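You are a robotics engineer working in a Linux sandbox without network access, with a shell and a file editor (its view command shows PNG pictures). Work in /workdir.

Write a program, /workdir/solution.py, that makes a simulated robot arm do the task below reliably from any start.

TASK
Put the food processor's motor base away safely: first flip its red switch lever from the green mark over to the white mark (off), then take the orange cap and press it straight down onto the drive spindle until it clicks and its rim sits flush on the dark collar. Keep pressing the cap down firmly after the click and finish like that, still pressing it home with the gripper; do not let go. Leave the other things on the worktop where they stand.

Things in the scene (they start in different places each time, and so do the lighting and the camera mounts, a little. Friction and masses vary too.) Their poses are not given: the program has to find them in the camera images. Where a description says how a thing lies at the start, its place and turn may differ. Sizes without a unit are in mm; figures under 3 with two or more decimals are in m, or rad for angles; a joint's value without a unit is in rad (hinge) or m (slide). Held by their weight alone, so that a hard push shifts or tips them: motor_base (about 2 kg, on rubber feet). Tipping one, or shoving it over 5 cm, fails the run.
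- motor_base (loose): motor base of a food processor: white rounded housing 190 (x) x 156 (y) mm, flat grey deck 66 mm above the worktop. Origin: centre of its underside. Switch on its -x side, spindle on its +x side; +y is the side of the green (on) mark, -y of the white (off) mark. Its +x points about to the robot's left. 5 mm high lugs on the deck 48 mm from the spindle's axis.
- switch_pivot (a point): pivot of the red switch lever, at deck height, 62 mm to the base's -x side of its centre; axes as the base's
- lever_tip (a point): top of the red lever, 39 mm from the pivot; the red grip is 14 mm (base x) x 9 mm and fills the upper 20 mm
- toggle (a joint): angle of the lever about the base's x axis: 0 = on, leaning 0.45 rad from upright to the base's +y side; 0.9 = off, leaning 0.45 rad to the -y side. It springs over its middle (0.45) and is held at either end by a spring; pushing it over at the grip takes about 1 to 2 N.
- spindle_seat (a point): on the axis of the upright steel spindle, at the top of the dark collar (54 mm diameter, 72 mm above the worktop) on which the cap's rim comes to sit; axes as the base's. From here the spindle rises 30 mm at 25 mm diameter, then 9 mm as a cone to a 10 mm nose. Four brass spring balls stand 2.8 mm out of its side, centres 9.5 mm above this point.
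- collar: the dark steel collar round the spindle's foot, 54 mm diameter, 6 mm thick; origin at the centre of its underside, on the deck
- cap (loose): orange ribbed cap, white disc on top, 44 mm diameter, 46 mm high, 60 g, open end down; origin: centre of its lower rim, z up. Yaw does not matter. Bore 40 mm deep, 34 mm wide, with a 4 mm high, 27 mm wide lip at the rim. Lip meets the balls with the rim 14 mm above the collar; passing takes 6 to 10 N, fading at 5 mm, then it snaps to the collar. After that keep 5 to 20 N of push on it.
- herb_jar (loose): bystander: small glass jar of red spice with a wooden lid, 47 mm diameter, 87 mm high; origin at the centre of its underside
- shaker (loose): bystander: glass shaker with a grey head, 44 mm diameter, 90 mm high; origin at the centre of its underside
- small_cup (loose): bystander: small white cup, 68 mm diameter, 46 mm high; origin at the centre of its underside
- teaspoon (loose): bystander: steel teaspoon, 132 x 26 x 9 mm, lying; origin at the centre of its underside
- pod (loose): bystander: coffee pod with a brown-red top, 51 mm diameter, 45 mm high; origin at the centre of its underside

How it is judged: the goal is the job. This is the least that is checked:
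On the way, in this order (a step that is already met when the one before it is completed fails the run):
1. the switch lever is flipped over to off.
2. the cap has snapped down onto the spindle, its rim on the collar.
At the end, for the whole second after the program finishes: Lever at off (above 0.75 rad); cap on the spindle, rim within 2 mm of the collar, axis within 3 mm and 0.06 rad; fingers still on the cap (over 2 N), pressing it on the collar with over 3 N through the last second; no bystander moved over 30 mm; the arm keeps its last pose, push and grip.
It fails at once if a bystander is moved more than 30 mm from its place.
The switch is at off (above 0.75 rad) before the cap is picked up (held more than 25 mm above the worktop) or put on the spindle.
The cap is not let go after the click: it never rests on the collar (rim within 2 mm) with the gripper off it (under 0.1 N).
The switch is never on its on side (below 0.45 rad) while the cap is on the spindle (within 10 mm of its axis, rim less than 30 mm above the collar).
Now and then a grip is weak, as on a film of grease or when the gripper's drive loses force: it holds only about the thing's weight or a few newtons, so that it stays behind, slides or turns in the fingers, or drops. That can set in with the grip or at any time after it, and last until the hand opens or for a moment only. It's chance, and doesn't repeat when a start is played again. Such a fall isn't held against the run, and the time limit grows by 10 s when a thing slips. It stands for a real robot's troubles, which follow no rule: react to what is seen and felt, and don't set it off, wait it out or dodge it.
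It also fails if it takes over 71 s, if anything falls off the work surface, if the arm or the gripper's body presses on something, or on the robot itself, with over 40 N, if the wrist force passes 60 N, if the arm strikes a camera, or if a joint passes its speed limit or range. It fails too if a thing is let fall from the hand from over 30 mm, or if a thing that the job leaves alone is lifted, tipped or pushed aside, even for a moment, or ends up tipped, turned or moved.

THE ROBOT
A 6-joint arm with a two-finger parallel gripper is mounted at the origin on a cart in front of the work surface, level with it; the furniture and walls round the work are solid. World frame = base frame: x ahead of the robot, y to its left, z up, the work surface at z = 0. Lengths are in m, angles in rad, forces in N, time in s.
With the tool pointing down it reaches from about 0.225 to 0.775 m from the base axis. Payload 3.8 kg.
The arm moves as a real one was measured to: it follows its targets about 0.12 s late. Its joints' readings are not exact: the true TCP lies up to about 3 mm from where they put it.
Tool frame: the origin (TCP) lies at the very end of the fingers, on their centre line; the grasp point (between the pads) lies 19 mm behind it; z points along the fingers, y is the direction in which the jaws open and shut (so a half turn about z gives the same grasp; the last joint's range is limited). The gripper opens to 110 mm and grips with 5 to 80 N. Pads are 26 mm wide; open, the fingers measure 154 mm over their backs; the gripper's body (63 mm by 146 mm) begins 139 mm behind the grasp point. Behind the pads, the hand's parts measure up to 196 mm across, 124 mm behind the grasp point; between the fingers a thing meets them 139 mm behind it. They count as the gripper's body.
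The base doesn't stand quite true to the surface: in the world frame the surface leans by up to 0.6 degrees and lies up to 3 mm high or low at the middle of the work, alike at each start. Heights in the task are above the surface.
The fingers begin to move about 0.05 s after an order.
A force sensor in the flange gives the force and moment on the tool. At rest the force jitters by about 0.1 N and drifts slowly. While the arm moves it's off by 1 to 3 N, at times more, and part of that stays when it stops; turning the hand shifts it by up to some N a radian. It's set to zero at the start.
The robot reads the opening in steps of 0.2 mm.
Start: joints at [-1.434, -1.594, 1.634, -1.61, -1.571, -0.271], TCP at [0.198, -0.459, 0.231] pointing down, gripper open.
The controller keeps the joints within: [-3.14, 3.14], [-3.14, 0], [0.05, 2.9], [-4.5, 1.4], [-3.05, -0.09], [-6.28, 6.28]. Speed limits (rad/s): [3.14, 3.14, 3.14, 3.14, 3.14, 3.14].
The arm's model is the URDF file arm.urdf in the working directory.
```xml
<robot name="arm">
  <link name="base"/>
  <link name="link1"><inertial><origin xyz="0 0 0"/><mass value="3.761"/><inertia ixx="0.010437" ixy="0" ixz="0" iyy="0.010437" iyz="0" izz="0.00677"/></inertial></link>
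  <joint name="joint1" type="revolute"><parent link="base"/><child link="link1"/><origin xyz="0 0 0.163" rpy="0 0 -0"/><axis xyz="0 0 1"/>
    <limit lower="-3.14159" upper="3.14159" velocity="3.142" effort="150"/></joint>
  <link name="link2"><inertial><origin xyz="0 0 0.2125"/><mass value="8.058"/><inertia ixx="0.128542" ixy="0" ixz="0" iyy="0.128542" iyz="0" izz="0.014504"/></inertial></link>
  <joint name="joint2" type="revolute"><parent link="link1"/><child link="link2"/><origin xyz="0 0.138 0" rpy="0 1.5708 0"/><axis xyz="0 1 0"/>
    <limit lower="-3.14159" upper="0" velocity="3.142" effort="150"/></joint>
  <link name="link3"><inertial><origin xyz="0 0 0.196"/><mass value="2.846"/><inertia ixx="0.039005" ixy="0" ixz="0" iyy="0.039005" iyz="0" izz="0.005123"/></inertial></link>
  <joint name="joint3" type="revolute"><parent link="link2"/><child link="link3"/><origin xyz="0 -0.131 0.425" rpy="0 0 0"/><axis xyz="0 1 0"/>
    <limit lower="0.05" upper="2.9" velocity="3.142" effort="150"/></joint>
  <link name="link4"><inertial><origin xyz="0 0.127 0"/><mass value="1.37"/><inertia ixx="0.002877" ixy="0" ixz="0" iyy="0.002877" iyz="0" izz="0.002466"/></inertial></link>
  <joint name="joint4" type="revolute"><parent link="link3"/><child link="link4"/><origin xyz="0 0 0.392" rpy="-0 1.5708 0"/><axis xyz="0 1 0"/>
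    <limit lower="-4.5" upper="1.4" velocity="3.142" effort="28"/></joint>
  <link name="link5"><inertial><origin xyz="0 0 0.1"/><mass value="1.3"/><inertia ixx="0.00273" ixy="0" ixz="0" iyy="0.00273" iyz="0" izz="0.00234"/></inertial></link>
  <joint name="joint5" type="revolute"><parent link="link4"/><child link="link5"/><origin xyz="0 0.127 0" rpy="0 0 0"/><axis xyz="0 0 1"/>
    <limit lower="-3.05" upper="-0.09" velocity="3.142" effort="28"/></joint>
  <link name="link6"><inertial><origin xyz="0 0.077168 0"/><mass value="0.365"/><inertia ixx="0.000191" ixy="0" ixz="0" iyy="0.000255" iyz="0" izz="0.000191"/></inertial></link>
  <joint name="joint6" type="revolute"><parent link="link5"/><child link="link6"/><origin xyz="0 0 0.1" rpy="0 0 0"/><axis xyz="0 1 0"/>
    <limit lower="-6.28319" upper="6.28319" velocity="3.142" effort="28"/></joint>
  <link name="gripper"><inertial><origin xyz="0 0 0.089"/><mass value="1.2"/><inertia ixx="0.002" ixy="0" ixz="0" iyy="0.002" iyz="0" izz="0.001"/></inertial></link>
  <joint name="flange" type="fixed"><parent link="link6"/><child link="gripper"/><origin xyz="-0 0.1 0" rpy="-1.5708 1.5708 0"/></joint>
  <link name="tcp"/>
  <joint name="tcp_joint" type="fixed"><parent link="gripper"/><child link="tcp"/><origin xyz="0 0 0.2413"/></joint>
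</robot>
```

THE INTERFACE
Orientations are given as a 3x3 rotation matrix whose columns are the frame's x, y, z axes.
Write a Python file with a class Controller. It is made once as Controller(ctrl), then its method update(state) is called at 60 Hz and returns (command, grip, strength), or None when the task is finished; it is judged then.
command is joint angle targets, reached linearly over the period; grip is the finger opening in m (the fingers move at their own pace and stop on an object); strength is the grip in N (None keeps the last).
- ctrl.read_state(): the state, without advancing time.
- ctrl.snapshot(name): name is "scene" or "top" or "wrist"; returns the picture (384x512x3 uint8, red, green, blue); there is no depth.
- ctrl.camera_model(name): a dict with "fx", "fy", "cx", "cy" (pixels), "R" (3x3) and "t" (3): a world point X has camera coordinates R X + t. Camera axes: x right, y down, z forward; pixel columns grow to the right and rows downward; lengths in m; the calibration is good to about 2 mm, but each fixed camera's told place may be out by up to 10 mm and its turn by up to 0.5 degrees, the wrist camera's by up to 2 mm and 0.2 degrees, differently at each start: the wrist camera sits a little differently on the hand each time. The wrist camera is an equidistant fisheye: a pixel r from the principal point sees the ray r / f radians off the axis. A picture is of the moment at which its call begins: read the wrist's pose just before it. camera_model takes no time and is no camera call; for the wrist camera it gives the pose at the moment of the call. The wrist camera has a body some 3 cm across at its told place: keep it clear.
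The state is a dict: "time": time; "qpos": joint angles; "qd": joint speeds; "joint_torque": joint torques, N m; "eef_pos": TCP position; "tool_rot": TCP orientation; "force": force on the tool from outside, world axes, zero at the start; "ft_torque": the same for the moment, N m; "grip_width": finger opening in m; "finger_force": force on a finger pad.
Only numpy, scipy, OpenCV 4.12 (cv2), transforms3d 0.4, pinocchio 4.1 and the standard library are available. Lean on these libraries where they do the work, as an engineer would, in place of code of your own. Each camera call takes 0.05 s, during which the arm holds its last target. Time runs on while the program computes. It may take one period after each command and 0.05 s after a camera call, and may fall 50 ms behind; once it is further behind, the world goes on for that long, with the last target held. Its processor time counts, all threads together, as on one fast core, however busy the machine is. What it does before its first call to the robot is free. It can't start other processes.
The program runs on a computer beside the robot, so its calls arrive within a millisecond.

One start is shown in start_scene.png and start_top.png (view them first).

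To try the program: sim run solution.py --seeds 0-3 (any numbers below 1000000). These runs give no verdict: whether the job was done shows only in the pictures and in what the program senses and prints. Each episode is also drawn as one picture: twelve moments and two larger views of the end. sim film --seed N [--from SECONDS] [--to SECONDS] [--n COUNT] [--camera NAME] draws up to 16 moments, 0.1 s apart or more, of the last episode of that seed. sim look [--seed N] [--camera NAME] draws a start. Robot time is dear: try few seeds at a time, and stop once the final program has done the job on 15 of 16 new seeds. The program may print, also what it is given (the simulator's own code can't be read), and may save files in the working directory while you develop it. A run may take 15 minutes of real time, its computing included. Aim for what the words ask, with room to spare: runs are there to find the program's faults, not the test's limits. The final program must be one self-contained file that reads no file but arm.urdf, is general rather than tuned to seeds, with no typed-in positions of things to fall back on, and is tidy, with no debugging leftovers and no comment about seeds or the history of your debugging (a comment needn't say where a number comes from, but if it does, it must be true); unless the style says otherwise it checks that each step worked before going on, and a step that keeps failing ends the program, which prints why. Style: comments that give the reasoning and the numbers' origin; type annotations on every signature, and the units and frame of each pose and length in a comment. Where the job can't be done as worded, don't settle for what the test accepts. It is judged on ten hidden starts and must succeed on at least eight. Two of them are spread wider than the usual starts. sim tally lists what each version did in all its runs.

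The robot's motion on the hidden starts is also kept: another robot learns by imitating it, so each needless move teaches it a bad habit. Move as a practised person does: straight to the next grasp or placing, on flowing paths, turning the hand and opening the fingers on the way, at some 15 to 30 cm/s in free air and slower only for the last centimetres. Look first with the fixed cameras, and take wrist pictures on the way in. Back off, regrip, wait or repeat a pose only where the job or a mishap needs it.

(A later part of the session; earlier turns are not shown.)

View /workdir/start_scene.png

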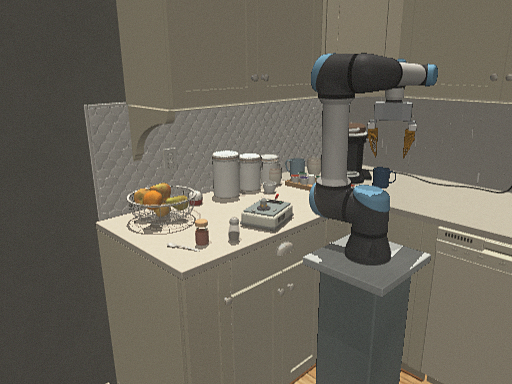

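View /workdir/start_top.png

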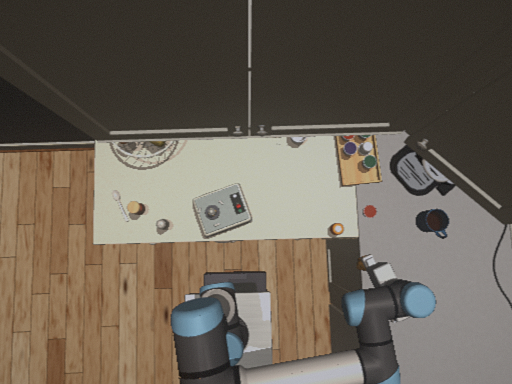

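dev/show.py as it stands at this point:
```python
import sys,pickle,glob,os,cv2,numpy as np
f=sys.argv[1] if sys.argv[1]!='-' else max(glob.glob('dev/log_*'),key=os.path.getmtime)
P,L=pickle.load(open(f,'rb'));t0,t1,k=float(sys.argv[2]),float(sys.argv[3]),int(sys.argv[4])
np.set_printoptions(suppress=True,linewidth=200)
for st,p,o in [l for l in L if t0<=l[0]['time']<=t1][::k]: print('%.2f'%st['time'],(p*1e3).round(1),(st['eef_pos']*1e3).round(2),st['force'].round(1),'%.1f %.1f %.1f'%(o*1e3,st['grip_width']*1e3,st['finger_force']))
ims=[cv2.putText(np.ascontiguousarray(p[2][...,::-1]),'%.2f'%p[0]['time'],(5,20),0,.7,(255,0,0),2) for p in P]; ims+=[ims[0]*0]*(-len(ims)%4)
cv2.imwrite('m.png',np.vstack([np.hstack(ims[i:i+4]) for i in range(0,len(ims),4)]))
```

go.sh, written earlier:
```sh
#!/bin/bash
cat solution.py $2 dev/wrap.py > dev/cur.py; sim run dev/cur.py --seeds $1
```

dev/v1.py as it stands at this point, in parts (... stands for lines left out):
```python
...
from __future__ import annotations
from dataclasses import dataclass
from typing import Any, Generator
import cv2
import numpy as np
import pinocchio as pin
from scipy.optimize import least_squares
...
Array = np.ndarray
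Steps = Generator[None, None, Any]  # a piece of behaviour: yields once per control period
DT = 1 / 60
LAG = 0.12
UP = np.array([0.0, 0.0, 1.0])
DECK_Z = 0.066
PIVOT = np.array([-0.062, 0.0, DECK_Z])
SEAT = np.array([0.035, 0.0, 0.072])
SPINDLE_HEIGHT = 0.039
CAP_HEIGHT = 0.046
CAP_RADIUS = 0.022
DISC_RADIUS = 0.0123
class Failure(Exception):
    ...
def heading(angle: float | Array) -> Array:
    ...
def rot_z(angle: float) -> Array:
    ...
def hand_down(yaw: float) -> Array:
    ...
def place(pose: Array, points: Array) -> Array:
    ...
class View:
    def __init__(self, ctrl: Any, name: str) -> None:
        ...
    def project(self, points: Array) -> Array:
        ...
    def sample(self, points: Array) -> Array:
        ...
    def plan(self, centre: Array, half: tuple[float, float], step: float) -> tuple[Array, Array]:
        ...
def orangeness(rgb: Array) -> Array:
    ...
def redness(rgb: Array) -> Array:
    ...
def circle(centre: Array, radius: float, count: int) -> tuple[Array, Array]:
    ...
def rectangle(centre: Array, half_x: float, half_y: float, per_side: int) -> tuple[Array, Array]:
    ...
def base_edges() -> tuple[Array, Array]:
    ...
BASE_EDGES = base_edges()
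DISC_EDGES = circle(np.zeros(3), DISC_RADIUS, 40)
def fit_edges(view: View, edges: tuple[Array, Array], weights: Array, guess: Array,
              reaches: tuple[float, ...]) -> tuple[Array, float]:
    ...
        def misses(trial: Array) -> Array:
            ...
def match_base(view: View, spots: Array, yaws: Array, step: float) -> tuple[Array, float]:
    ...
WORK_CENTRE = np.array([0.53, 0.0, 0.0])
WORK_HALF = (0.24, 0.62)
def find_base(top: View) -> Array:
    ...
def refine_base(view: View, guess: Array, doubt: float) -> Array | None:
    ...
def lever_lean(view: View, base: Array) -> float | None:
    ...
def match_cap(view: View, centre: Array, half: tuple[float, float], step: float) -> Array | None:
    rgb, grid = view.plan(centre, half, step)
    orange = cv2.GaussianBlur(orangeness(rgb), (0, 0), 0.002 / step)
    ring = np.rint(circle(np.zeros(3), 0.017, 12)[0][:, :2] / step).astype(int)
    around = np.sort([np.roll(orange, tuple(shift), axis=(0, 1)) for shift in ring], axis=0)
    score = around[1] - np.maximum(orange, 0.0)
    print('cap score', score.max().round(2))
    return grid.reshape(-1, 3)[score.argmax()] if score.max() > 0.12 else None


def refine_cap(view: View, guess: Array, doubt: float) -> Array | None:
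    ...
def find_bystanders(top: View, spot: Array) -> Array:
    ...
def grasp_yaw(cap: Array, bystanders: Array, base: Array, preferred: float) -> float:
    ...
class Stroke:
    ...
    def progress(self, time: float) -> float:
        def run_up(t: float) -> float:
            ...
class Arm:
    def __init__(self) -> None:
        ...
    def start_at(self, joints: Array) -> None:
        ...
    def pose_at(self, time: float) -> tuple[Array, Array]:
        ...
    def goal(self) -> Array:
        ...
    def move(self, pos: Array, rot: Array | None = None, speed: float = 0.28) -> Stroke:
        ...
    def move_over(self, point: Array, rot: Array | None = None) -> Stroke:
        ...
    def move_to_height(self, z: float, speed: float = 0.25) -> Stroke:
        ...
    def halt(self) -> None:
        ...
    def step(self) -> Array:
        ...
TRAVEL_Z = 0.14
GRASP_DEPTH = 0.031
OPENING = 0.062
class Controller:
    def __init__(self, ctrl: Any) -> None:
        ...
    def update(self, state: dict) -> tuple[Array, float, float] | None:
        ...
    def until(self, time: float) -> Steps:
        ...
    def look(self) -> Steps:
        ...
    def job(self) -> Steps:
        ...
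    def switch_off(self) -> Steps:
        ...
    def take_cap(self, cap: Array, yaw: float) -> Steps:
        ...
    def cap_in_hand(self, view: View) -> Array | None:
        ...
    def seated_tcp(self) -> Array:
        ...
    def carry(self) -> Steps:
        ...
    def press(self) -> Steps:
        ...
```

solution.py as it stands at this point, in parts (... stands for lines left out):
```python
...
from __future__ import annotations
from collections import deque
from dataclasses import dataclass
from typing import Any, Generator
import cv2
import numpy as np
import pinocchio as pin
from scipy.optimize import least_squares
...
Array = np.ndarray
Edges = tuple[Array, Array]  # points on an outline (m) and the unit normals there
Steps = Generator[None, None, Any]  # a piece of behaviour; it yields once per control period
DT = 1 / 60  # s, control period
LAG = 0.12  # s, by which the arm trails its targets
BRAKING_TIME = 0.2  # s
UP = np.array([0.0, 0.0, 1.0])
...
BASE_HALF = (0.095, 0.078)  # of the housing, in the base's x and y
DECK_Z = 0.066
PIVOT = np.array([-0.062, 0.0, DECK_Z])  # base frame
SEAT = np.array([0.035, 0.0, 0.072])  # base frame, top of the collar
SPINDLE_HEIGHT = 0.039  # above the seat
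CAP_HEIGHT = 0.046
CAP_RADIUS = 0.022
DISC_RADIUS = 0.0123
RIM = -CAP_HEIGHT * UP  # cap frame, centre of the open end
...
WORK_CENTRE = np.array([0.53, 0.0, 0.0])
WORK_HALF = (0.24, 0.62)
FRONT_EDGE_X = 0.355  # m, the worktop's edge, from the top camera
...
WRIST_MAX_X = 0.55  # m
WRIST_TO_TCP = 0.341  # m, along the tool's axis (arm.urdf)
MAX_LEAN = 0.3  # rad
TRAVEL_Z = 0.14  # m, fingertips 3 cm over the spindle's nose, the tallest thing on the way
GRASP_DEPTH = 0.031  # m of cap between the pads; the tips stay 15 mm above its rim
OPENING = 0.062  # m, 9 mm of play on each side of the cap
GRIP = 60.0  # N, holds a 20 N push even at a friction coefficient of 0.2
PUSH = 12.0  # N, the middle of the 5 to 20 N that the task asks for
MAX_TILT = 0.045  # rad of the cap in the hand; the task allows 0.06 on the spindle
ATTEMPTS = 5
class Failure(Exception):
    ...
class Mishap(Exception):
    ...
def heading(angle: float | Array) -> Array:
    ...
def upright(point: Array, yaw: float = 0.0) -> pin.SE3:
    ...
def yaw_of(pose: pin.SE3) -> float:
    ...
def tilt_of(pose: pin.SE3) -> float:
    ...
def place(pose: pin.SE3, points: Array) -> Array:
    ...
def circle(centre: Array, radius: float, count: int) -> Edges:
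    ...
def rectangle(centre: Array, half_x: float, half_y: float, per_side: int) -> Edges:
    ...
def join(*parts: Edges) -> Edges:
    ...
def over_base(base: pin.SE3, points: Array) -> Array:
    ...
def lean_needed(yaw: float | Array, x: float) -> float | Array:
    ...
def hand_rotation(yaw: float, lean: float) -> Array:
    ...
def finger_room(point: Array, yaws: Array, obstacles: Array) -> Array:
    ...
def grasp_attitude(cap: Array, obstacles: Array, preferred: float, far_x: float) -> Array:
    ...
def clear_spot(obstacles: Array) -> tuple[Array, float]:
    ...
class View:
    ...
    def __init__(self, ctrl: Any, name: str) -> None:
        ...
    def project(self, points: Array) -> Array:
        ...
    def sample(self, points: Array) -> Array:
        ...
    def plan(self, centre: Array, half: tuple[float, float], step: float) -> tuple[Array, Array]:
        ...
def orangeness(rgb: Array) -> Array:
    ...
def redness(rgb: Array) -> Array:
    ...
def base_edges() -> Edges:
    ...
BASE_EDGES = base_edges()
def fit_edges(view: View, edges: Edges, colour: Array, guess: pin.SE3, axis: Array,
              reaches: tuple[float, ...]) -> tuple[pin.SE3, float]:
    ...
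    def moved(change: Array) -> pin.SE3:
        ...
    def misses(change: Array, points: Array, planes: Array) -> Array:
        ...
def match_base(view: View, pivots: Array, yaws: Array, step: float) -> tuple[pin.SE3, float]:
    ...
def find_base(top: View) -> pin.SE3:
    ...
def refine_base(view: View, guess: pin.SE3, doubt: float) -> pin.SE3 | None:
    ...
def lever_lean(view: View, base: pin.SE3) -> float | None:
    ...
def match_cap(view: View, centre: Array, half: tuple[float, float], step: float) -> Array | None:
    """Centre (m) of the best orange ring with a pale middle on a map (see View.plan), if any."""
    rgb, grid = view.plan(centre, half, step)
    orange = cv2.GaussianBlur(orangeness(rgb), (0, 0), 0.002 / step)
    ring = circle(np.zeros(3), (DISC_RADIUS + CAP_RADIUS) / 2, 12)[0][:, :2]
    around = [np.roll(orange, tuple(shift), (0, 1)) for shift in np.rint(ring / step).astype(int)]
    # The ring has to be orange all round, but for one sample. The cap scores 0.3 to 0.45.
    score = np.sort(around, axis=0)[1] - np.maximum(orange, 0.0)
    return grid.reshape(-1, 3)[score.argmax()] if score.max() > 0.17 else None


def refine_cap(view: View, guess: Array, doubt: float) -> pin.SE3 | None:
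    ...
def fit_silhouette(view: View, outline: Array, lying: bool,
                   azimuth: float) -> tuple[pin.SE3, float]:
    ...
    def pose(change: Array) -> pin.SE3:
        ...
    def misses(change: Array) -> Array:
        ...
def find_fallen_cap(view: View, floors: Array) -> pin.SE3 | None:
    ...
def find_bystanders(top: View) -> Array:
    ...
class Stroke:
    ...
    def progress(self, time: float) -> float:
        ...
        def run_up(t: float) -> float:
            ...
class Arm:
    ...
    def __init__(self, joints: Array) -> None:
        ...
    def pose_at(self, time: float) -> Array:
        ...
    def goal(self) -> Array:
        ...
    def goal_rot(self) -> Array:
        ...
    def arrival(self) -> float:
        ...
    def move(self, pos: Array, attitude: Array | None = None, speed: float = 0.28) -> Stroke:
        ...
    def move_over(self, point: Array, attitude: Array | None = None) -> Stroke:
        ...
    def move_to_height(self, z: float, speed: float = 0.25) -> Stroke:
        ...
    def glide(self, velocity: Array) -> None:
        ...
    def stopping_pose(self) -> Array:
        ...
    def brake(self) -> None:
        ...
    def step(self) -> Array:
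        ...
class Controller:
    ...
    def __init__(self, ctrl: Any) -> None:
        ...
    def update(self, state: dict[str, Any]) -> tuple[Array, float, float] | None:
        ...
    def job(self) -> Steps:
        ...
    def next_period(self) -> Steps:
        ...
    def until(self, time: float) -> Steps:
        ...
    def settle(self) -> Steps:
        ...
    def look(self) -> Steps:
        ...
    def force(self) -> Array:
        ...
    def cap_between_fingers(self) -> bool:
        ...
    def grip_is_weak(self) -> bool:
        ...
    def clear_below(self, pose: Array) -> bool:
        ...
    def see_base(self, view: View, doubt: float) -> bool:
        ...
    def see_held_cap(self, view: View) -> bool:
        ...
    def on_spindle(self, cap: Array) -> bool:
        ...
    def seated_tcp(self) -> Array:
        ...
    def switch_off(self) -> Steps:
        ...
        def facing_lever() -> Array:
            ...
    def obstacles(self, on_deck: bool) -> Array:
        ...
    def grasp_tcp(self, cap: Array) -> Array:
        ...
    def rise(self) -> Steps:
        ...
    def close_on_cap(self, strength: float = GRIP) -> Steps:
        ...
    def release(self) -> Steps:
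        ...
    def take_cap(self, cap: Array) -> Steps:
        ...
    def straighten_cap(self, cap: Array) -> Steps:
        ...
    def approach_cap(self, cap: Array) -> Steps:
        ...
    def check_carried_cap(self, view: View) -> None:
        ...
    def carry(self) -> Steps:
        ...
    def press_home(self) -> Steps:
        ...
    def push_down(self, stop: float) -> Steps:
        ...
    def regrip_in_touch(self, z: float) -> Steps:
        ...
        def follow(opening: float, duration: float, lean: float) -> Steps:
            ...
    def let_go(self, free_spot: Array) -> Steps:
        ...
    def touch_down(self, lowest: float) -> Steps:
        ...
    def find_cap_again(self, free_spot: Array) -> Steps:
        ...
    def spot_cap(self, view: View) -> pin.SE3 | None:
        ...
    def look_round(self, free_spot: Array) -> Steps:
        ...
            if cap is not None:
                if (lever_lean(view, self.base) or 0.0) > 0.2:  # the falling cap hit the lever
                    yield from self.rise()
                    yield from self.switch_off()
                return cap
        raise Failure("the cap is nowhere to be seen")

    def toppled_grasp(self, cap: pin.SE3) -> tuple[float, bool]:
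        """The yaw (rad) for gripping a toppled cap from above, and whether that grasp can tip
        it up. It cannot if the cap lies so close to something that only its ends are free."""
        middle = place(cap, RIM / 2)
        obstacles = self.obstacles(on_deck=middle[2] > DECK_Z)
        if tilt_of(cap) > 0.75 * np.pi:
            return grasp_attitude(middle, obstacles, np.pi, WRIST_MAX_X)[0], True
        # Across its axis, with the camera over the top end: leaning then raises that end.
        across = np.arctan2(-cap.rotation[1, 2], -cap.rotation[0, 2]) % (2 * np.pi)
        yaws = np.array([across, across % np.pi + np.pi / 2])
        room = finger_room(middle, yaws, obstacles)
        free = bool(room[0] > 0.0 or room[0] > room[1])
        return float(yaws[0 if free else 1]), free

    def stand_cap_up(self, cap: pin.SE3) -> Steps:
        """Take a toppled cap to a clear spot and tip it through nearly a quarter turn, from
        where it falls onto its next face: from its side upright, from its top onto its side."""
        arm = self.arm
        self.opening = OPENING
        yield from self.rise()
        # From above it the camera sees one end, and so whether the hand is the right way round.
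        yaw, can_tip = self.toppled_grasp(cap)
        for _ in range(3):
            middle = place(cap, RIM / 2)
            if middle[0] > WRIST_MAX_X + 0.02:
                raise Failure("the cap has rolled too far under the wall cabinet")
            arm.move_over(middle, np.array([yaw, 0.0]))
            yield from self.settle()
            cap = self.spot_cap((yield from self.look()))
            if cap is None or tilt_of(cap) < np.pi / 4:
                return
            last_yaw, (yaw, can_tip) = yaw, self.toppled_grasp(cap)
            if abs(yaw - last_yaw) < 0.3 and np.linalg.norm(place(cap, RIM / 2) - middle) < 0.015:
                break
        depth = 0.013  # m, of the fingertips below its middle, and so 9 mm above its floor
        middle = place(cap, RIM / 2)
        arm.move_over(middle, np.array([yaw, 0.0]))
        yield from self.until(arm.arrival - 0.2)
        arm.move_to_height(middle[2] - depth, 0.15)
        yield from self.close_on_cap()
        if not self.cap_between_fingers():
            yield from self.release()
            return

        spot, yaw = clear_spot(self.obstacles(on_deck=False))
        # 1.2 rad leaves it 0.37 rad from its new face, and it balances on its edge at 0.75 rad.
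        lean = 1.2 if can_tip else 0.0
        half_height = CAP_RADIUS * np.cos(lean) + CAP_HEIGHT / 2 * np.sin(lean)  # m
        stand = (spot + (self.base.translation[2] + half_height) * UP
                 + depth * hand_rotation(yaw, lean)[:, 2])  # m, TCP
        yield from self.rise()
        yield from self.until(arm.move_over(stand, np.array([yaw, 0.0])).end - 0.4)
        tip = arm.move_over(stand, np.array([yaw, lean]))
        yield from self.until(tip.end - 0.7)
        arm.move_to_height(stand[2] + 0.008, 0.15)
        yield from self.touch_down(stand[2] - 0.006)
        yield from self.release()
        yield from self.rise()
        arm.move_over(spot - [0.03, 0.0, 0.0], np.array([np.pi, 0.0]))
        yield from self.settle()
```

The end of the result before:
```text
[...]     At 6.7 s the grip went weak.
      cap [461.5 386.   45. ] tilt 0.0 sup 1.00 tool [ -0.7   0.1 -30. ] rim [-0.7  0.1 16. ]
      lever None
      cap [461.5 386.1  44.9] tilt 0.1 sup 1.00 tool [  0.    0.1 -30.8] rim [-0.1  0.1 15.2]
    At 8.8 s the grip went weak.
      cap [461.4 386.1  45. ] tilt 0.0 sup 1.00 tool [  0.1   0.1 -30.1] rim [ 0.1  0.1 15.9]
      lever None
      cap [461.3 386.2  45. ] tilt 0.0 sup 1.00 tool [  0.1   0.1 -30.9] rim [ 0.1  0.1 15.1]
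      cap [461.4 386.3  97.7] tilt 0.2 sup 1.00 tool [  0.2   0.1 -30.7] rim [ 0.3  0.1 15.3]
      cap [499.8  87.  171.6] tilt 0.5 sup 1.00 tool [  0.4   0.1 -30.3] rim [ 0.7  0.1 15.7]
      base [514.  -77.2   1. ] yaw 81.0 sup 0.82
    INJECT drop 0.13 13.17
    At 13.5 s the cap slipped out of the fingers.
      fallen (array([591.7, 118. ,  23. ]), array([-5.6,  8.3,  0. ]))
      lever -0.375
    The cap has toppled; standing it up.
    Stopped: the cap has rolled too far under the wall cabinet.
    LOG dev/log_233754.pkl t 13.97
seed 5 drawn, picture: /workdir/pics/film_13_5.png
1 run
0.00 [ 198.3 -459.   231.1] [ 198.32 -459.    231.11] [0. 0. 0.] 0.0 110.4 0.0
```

```bash
cd /workdir; python3 dev/show.py dev/log_233754.pkl 6.4 9.3 3 | cut -c1-100; python3 - <<'E'
s=open('solution.py').read()
def rep(a,b):
    global s
    assert s.count(a)==1,a
    s=s.replace(a,b)
rep("score.max() > 0.17","score.max() > 0.12")
a=s.index('    def toppled_grasp(');b=s.index("        half_height = ")
s=s[:a]+'''    def toppled_grasp(self, cap: pin.SE3) -> tuple[Array, bool]:
        """The attitude (rad) for gripping a toppled cap, and whether that grasp can tip it up.
        Close to an obstacle or to the cabinet it may only be good for moving it into the open."""
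        middle = place(cap, RIM / 2)
        obstacles = self.obstacles(on_deck=middle[2] > DECK_Z)
        if tilt_of(cap) > 0.75 * np.pi:
            attitude = grasp_attitude(middle, obstacles, np.pi, middle[0])
            return attitude, bool(attitude[1] == 0.0)
        # First choice: across its axis with the camera over its top, which leaning then raises.
        towards_rim = np.arctan2(-cap.rotation[1, 2], -cap.rotation[0, 2])
        yaws = (towards_rim + np.arange(4) * np.pi / 2) % (2 * np.pi)
        leans = lean_needed(yaws, middle[0])
        if leans.min() > MAX_LEAN:
            raise Failure("the cap has rolled too far under the wall cabinet")
        room = np.minimum(finger_room(middle, yaws, obstacles), 0.001)  # m; any room will do
        best = np.argmax(np.where(leans <= MAX_LEAN, room, -np.inf))
        return np.array([yaws[best], leans[best]]), bool(best == 0 and leans[best] == 0.0)

    def stand_cap_up(self, cap: pin.SE3) -> Steps:
        """Take a toppled cap to a clear spot and tip it through nearly a quarter turn, from
        where it falls onto its next face: from its side upright, from its top onto its side."""
        arm = self.arm
        self.opening = OPENING
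        yield from self.rise()
        # From above it the camera sees one end, and so whether the hand is the right way round.
        attitude, can_tip = self.toppled_grasp(cap)
        middle = place(cap, RIM / 2)  # m
        for _ in range(3):
            arm.move_over(middle, attitude)
            yield from self.settle()
            cap = self.spot_cap((yield from self.look()))
            if cap is None or tilt_of(cap) < np.pi / 4:
                return
            attitude, can_tip = self.toppled_grasp(cap)
            middle = place(cap, RIM / 2)
            if (abs(attitude[0] - arm.pose_at(np.inf)[3]) < 0.3
                    and np.hypot(*(middle - arm.goal)[:2]) < 0.015):
                break
        depth = 0.013  # m, of the fingertips beyond its middle, and so 9 mm above its floor
        grasp = middle + depth * hand_rotation(*attitude)[:, 2]  # m, TCP
        yield from self.until(arm.move_over(grasp, attitude).end - 0.2)
        arm.move_to_height(grasp[2], 0.15)
        yield from self.close_on_cap()
        if not self.cap_between_fingers():
            yield from self.release()
            return

        spot, yaw = clear_spot(self.obstacles(on_deck=False))
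        # 1.2 rad leaves it 0.37 rad from its new face, and it balances on its edge at 0.75 rad.
        tip = 1.2 if can_tip else 0.0
        lean = attitude[1] + tip
'''+s[b:]
rep("half_height = CAP_RADIUS * np.cos(lean) + CAP_HEIGHT / 2 * np.sin(lean)","half_height = CAP_RADIUS * np.cos(tip) + CAP_HEIGHT / 2 * np.sin(tip)")
rep('''        yield from self.until(arm.move_over(stand, np.array([yaw, 0.0])).end - 0.4)
        tip = arm.move_over(stand, np.array([yaw, lean]))
        yield from self.until(tip.end - 0.7)
''','''        yield from self.until(arm.move_over(stand, np.array([yaw, attitude[1]])).end - 0.4)
        yield from self.until(arm.move_over(stand, np.array([yaw, lean])).end - 0.7)
''')
open('solution.py','w').write(s)
E
dev/go.sh 5 dev/i1.py | grep -v 'sup 0.[0-4]'; python3 dev/show.py - 0 0 1
```

View /workdir/m.png

```text
6.40 [460.8 386.   12.9] [460.64 385.91  13.2 ] [-2.  -2.3 -0.2] 30.0 57.2 0.0
6.45 [460.8 386.   12.9] [460.71 385.93  13.03] [-1.8 -2.9 -0.3] 30.0 42.7 10.4
6.55 [460.8 386.   13. ] [460.77 386.03  13.03] [-2.5 -2.6  1.5] 30.0 41.4 60.0
6.60 [460.8 386.   13.6] [460.78 386.03  13.04] [-2.3 -2.5  1.1] 30.0 41.4 60.0
6.65 [460.8 386.   15.6] [460.79 385.96  13.1 ] [-1.6 -2.2 -0.5] 30.0 40.9 33.4
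6.70 [460.8 386.   18.1] [460.66 385.94  13.6 ] [-1.9 -2.  -0.3] 30.0 43.1 5.6
6.75 [460.8 386.   19.8] [460.68 385.88  14.91] [-1.8 -3.5 -0.4] 30.0 43.8 1.4
6.80 [460.8 386.   20.6] [460.69 385.99  16.79] [-2.3 -2.8 -0.3] 30.0 43.8 1.0
6.85 [460.8 386.   20.8] [460.76 386.01  18.52] [-1.4 -2.2 -0.8] 30.0 43.8 1.0
6.90 [460.8 386.   20.8] [460.87 386.    19.72] [-2.1 -2.3 -0.5] 30.0 43.8 1.0
6.95 [460.8 386.   20.8] [460.84 386.04  20.36] [-1.9 -2.1 -0.5] 30.0 43.8 1.0
7.00 [460.8 386.   20.8] [460.78 386.02  20.62] [-1.9 -2.3 -0.5] 30.0 43.8 1.0
7.05 [460.8 386.   20.8] [460.79 386.02  20.7 ] [-2.2 -2.5 -0.6] 30.0 43.8 1.0
7.10 [460.8 386.   20.6] [460.82 386.02  20.75] [-1.9 -2.3 -0.6] 30.0 43.8 1.0
7.15 [460.8 386.   20. ] [460.76 385.97  20.71] [-2.2 -2.2 -0.3] 30.0 43.8 1.0
7.20 [460.8 386.   19.4] [460.79 385.98  20.55] [-2.4 -2.2  0.1] 30.0 43.8 1.0
7.25 [460.8 386.   18.8] [460.82 385.99  20.23] [-2.1 -2.9  0.4] 30.0 43.8 1.0
7.30 [460.8 386.   18.2] [460.79 386.    19.7 ] [-2.2 -2.7 -0.1] 30.0 43.8 1.0
7.35 [460.8 386.   17.6] [460.77 385.99  19.1 ] [-2.1 -2.4 -0. ] 30.0 43.8 1.0
7.40 [460.8 386.   17. ] [460.74 386.01  18.54] [-2.  -3.1  0.3] 30.0 43.8 1.0
7.45 [460.8 386.   16.4] [460.78 386.03  17.99] [-2.3 -2.8 -0.1] 30.0 43.8 1.0
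7.50 [460.8 386.   15.8] [460.77 385.99  17.33] [-1.6 -2.6  0.1] 30.0 43.8 1.0
7.55 [460.8 386.   15.2] [460.78 385.98  16.72] [-2.5 -2.4  0.1] 30.0 43.8 1.0
7.60 [460.8 386.   15. ] [460.78 386.01  16.16] [-2.1 -2.6 -0.3] 62.0 43.8 1.0
7.65 [460.8 386.   15. ] [460.72 385.97  15.55] [-2.1 -2.4 -0.2] 62.0 45.3 0.0
7.70 [460.8 386.   15. ] [460.76 385.98  15.25] [-2.1 -2.7 -0.2] 62.0 55.2 0.0
7.75 [460.8 386.   15. ] [460.71 385.97  15.05] [-2.  -2.3 -0.2] 62.0 59.6 0.0
7.80 [460.8 386.   15. ] [460.76 385.97  14.98] [-2.3 -2.3  0.2] 62.0 61.2 0.0
7.85 [460.8 386.   15. ] [460.76 386.01  15.  ] [-2.1 -2.5 -0.2] 62.0 61.8 0.0
7.90 [460.8 386.   15. ] [460.73 386.01  14.96] [-2.2 -2.3  0. ] 62.0 61.8 0.0
7.95 [460.8 386.   15. ] [460.81 385.97  15.02] [-2.2 -2.5 -0.2] 62.0 62.0 0.0
8.00 [460.8 386.   15. ] [460.74 385.98  14.96] [-2.2 -2.5 -0. ] 62.0 62.0 0.0
8.05 [460.8 386.   15. ] [460.76 386.01  15.02] [-2.3 -2.6 -0.2] 62.0 62.0 0.0
8.15 [460.8 386.   14.9] [460.79 385.99  15.01] [-2.1 -2.6 -0. ] 62.0 62.0 0.0
8.20 [461.  386.   14.7] [460.77 386.01  14.98] [-2.4 -2.5 -0. ] 62.0 62.0 0.0
8.25 [461.2 386.   14.4] [460.83 386.02  14.93] [-2.3 -2.3  0.1] 62.0 62.0 0.0
8.30 [461.4 386.   14.2] [460.93 386.01  14.76] [-2.2 -2.4  0.2] 62.0 62.0 0.0
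8.35 [461.5 386.   14.1] [461.14 386.01  14.58] [-1.9 -2.4 -0.1] 62.0 62.0 0.0
8.40 [461.5 386.   14. ] [461.29 385.99  14.32] [-2.  -2.5 -0.3] 62.0 62.0 0.0
8.45 [461.5 386.   14. ] [461.36 385.98  14.15] [-1.9 -2.4 -0. ] 30.0 62.0 0.0
8.50 [461.5 386.   14. ] [461.47 386.03  14.1 ] [-2.  -2.4 -0. ] 30.0 62.0 0.0
8.55 [461.5 386.   14. ] [461.51 386.03  14.11] [-2.  -2.4 -0. ] 30.0 52.8 0.0
8.60 [461.5 386.   14. ] [461.51 386.01  14.07] [-2.  -2.2  0.2] 30.0 40.0 60.5
8.70 [461.5 386.   14.2] [461.48 386.01  14.03] [-1.9 -2.2  0.2] 30.0 39.8 60.0
8.75 [461.5 386.   15.2] [461.47 386.04  14.09] [-1.6 -2.4 -0.2] 30.0 39.8 60.0
8.80 [461.5 386.   17.8] [461.42 385.99  14.22] [-1.7 -2.2 -0.8] 30.0 40.9 33.4
8.85 [461.5 386.   20.9] [461.36 385.92  15.03] [-1.9 -2.8 -0.9] 30.0 43.1 5.6
8.90 [461.5 386.   23.1] [461.3  385.9   16.73] [-1.7 -2.4 -0.5] 30.0 43.8 1.5
8.95 [461.5 386.   24.1] [461.41 385.93  19.21] [-2.1 -2.   0.2] 30.0 43.8 1.2
9.00 [461.5 386.   24.3] [461.5  385.99  21.4 ] [-2.2 -2.9  0.2] 30.0 43.8 1.1
9.05 [461.5 386.   24.3] [461.59 386.08  22.94] [-2.2 -2.5  0.3] 30.0 43.8 1.1
9.10 [461.5 386.   24.3] [461.6  386.05  23.72] [-2.6 -2.6  0.2] 30.0 43.8 1.1
9.15 [461.5 386.   24.3] [461.58 386.04  24.06] [-2.  -2.2  0.2] 30.0 43.8 1.1
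9.20 [461.5 386.   24.3] [461.54 386.04  24.19] [-1.7 -2.2 -0.2] 30.0 43.8 1.1
9.25 [461.5 386.   24.1] [461.55 386.05  24.27] [-1.8 -2.1 -0.1] 30.0 43.8 1.1
9.30 [461.5 386.   23.5] [461.53 386.    24.27] [-1.8 -2.3  0.2] 30.0 43.8 1.1
seed 5: ran (30.57 s, 0.57 s of it while the program computed)
  peaks (forces smoothed over 0.04 s; joint_speed as a share of its limit): {'wrist_N': 10.98, 'joint_speed': 0.45}
  printed:
      base [510.2 -75.7  -0.6] yaw 81.2 sup 0.83
      base [510.8 -76.9  -0.1] yaw 81.2 sup 0.95
      lever -0.375
      guess [466.1 380.7  45.9] att [170.   0.] room [51.1]
      cap [458.9 387.9  42.6] tilt 0.4 sup 0.87 tool [ 31.4 107.6  97.6] rim [ 31.7 107.9 143.6]
      cap [460.6 386.   43.1] tilt 0.4 sup 1.00 tool [-1.6 -1.3 68.9] rim [ -1.2  -1.3 114.8]
      cap [460.7 386.1  44.9] tilt 0.1 sup 1.00 tool [ -0.1   0.1 -32.7] rim [-0.2  0.1 13.3]
      cap [460.8 386.1  97.9] tilt 0.1 sup 1.00 tool [ -0.2   0.1 -32.8] rim [-0.3  0.1 13.2]
      cap [499.4  86.9 171.4] tilt 0.7 sup 0.98 tool [  0.1   0.1 -32.2] rim [ 0.6  0.1 13.8]
      base [513.9 -77.3   0.8] yaw 81.0 sup 0.84
    INJECT drop 0.13 8.57
    At 8.9 s the cap slipped out of the fingers.
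      fallen None
      fallen (array([453.9, 103.2,  22.8]), array([5.6, 8.3, 0. ]))
      lever -0.325
    The cap has toppled; standing it up.
      fallen (array([397.3, 140.8,  22.8]), array([ 5.3,  8.5, -0. ]))
      fallen (array([392.2, 146.8,  22.8]), array([5.5, 8.4, 0. ]))
      spot [ 415. -240.    0.] 225.0
      cap [ 415.4 -239.9   44.4] tilt 0.8 sup 1.00 tool [-30.2   0.   95.6] rim [-29.5  -0.  141.6]
      lever -0.25
      guess [ 415.4 -239.9   44.4] att [170.   0.] room [26.1]
      cap [ 415.5 -239.9   45.1] tilt 1.0 sup 1.00 tool [-30.4   0.1  94.9] rim [-29.6   0.  140.9]
      cap [ 414.8 -240.4   45.2] tilt 0.4 sup 1.00 tool [ 0.2 -0.2 69.7] rim [  0.6  -0.2 115.7]
      cap [ 414.2 -240.1   46.2] tilt 0.3 sup 1.00 tool [  0.6   0.2 -31.9] rim [ 0.4  0.2 14.1]
      cap [ 414.4 -240.2   99. ] tilt 0.3 sup 1.00 tool [  0.6   0.2 -31.8] rim [ 0.3  0.2 14.2]
      cap [ 457.4 -159.2  172.4] tilt 0.5 sup 1.00 tool [  0.8   0.2 -31.4] rim [ 0.4  0.2 14.6]
      base [510.5 -76.8  -0. ] yaw 81.1 sup 0.90
      cap [510.4 -52.6 172.5] tilt 0.7 sup 1.00 tool [  0.6   0.2 -31.9] rim [-0.   0.2 14.1]
      base [511.8 -78.    0.6] yaw 81.1 sup 0.72
      push False T 1.1 err(tool) [  0.   -0.  -23.2] F [ 0.2  0.4 -0.5] maxFz 0.9 maxFxy 1.8
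      cap [516.7 -43.4 141.7] tilt 0.7 sup 1.00 tool [  0.4   0.2 -32.2] rim [-0.2  0.2 13.8]
      push True T 2.5 err(tool) [ 0.1 -0.2  0. ] F [-2.2  0.8 11.1] maxFz 11.2 maxFxy 4.7
      cap [516.4 -43.5 118.3] tilt 0.8 sup 1.00 tool [  0.6   0.2 -32. ] rim [ 0.   0.2 14. ]
    Done: the switch is off and the cap is pressed home.
    LOG dev/log_234690.pkl t 29.22
seed 5 drawn, picture: /workdir/pics/film_14_5.png
1 run
0.00 [ 198.3 -459.   231.1] [ 198.32 -459.    231.11] [0. 0. 0.] 0.0 110.4 0.0
```

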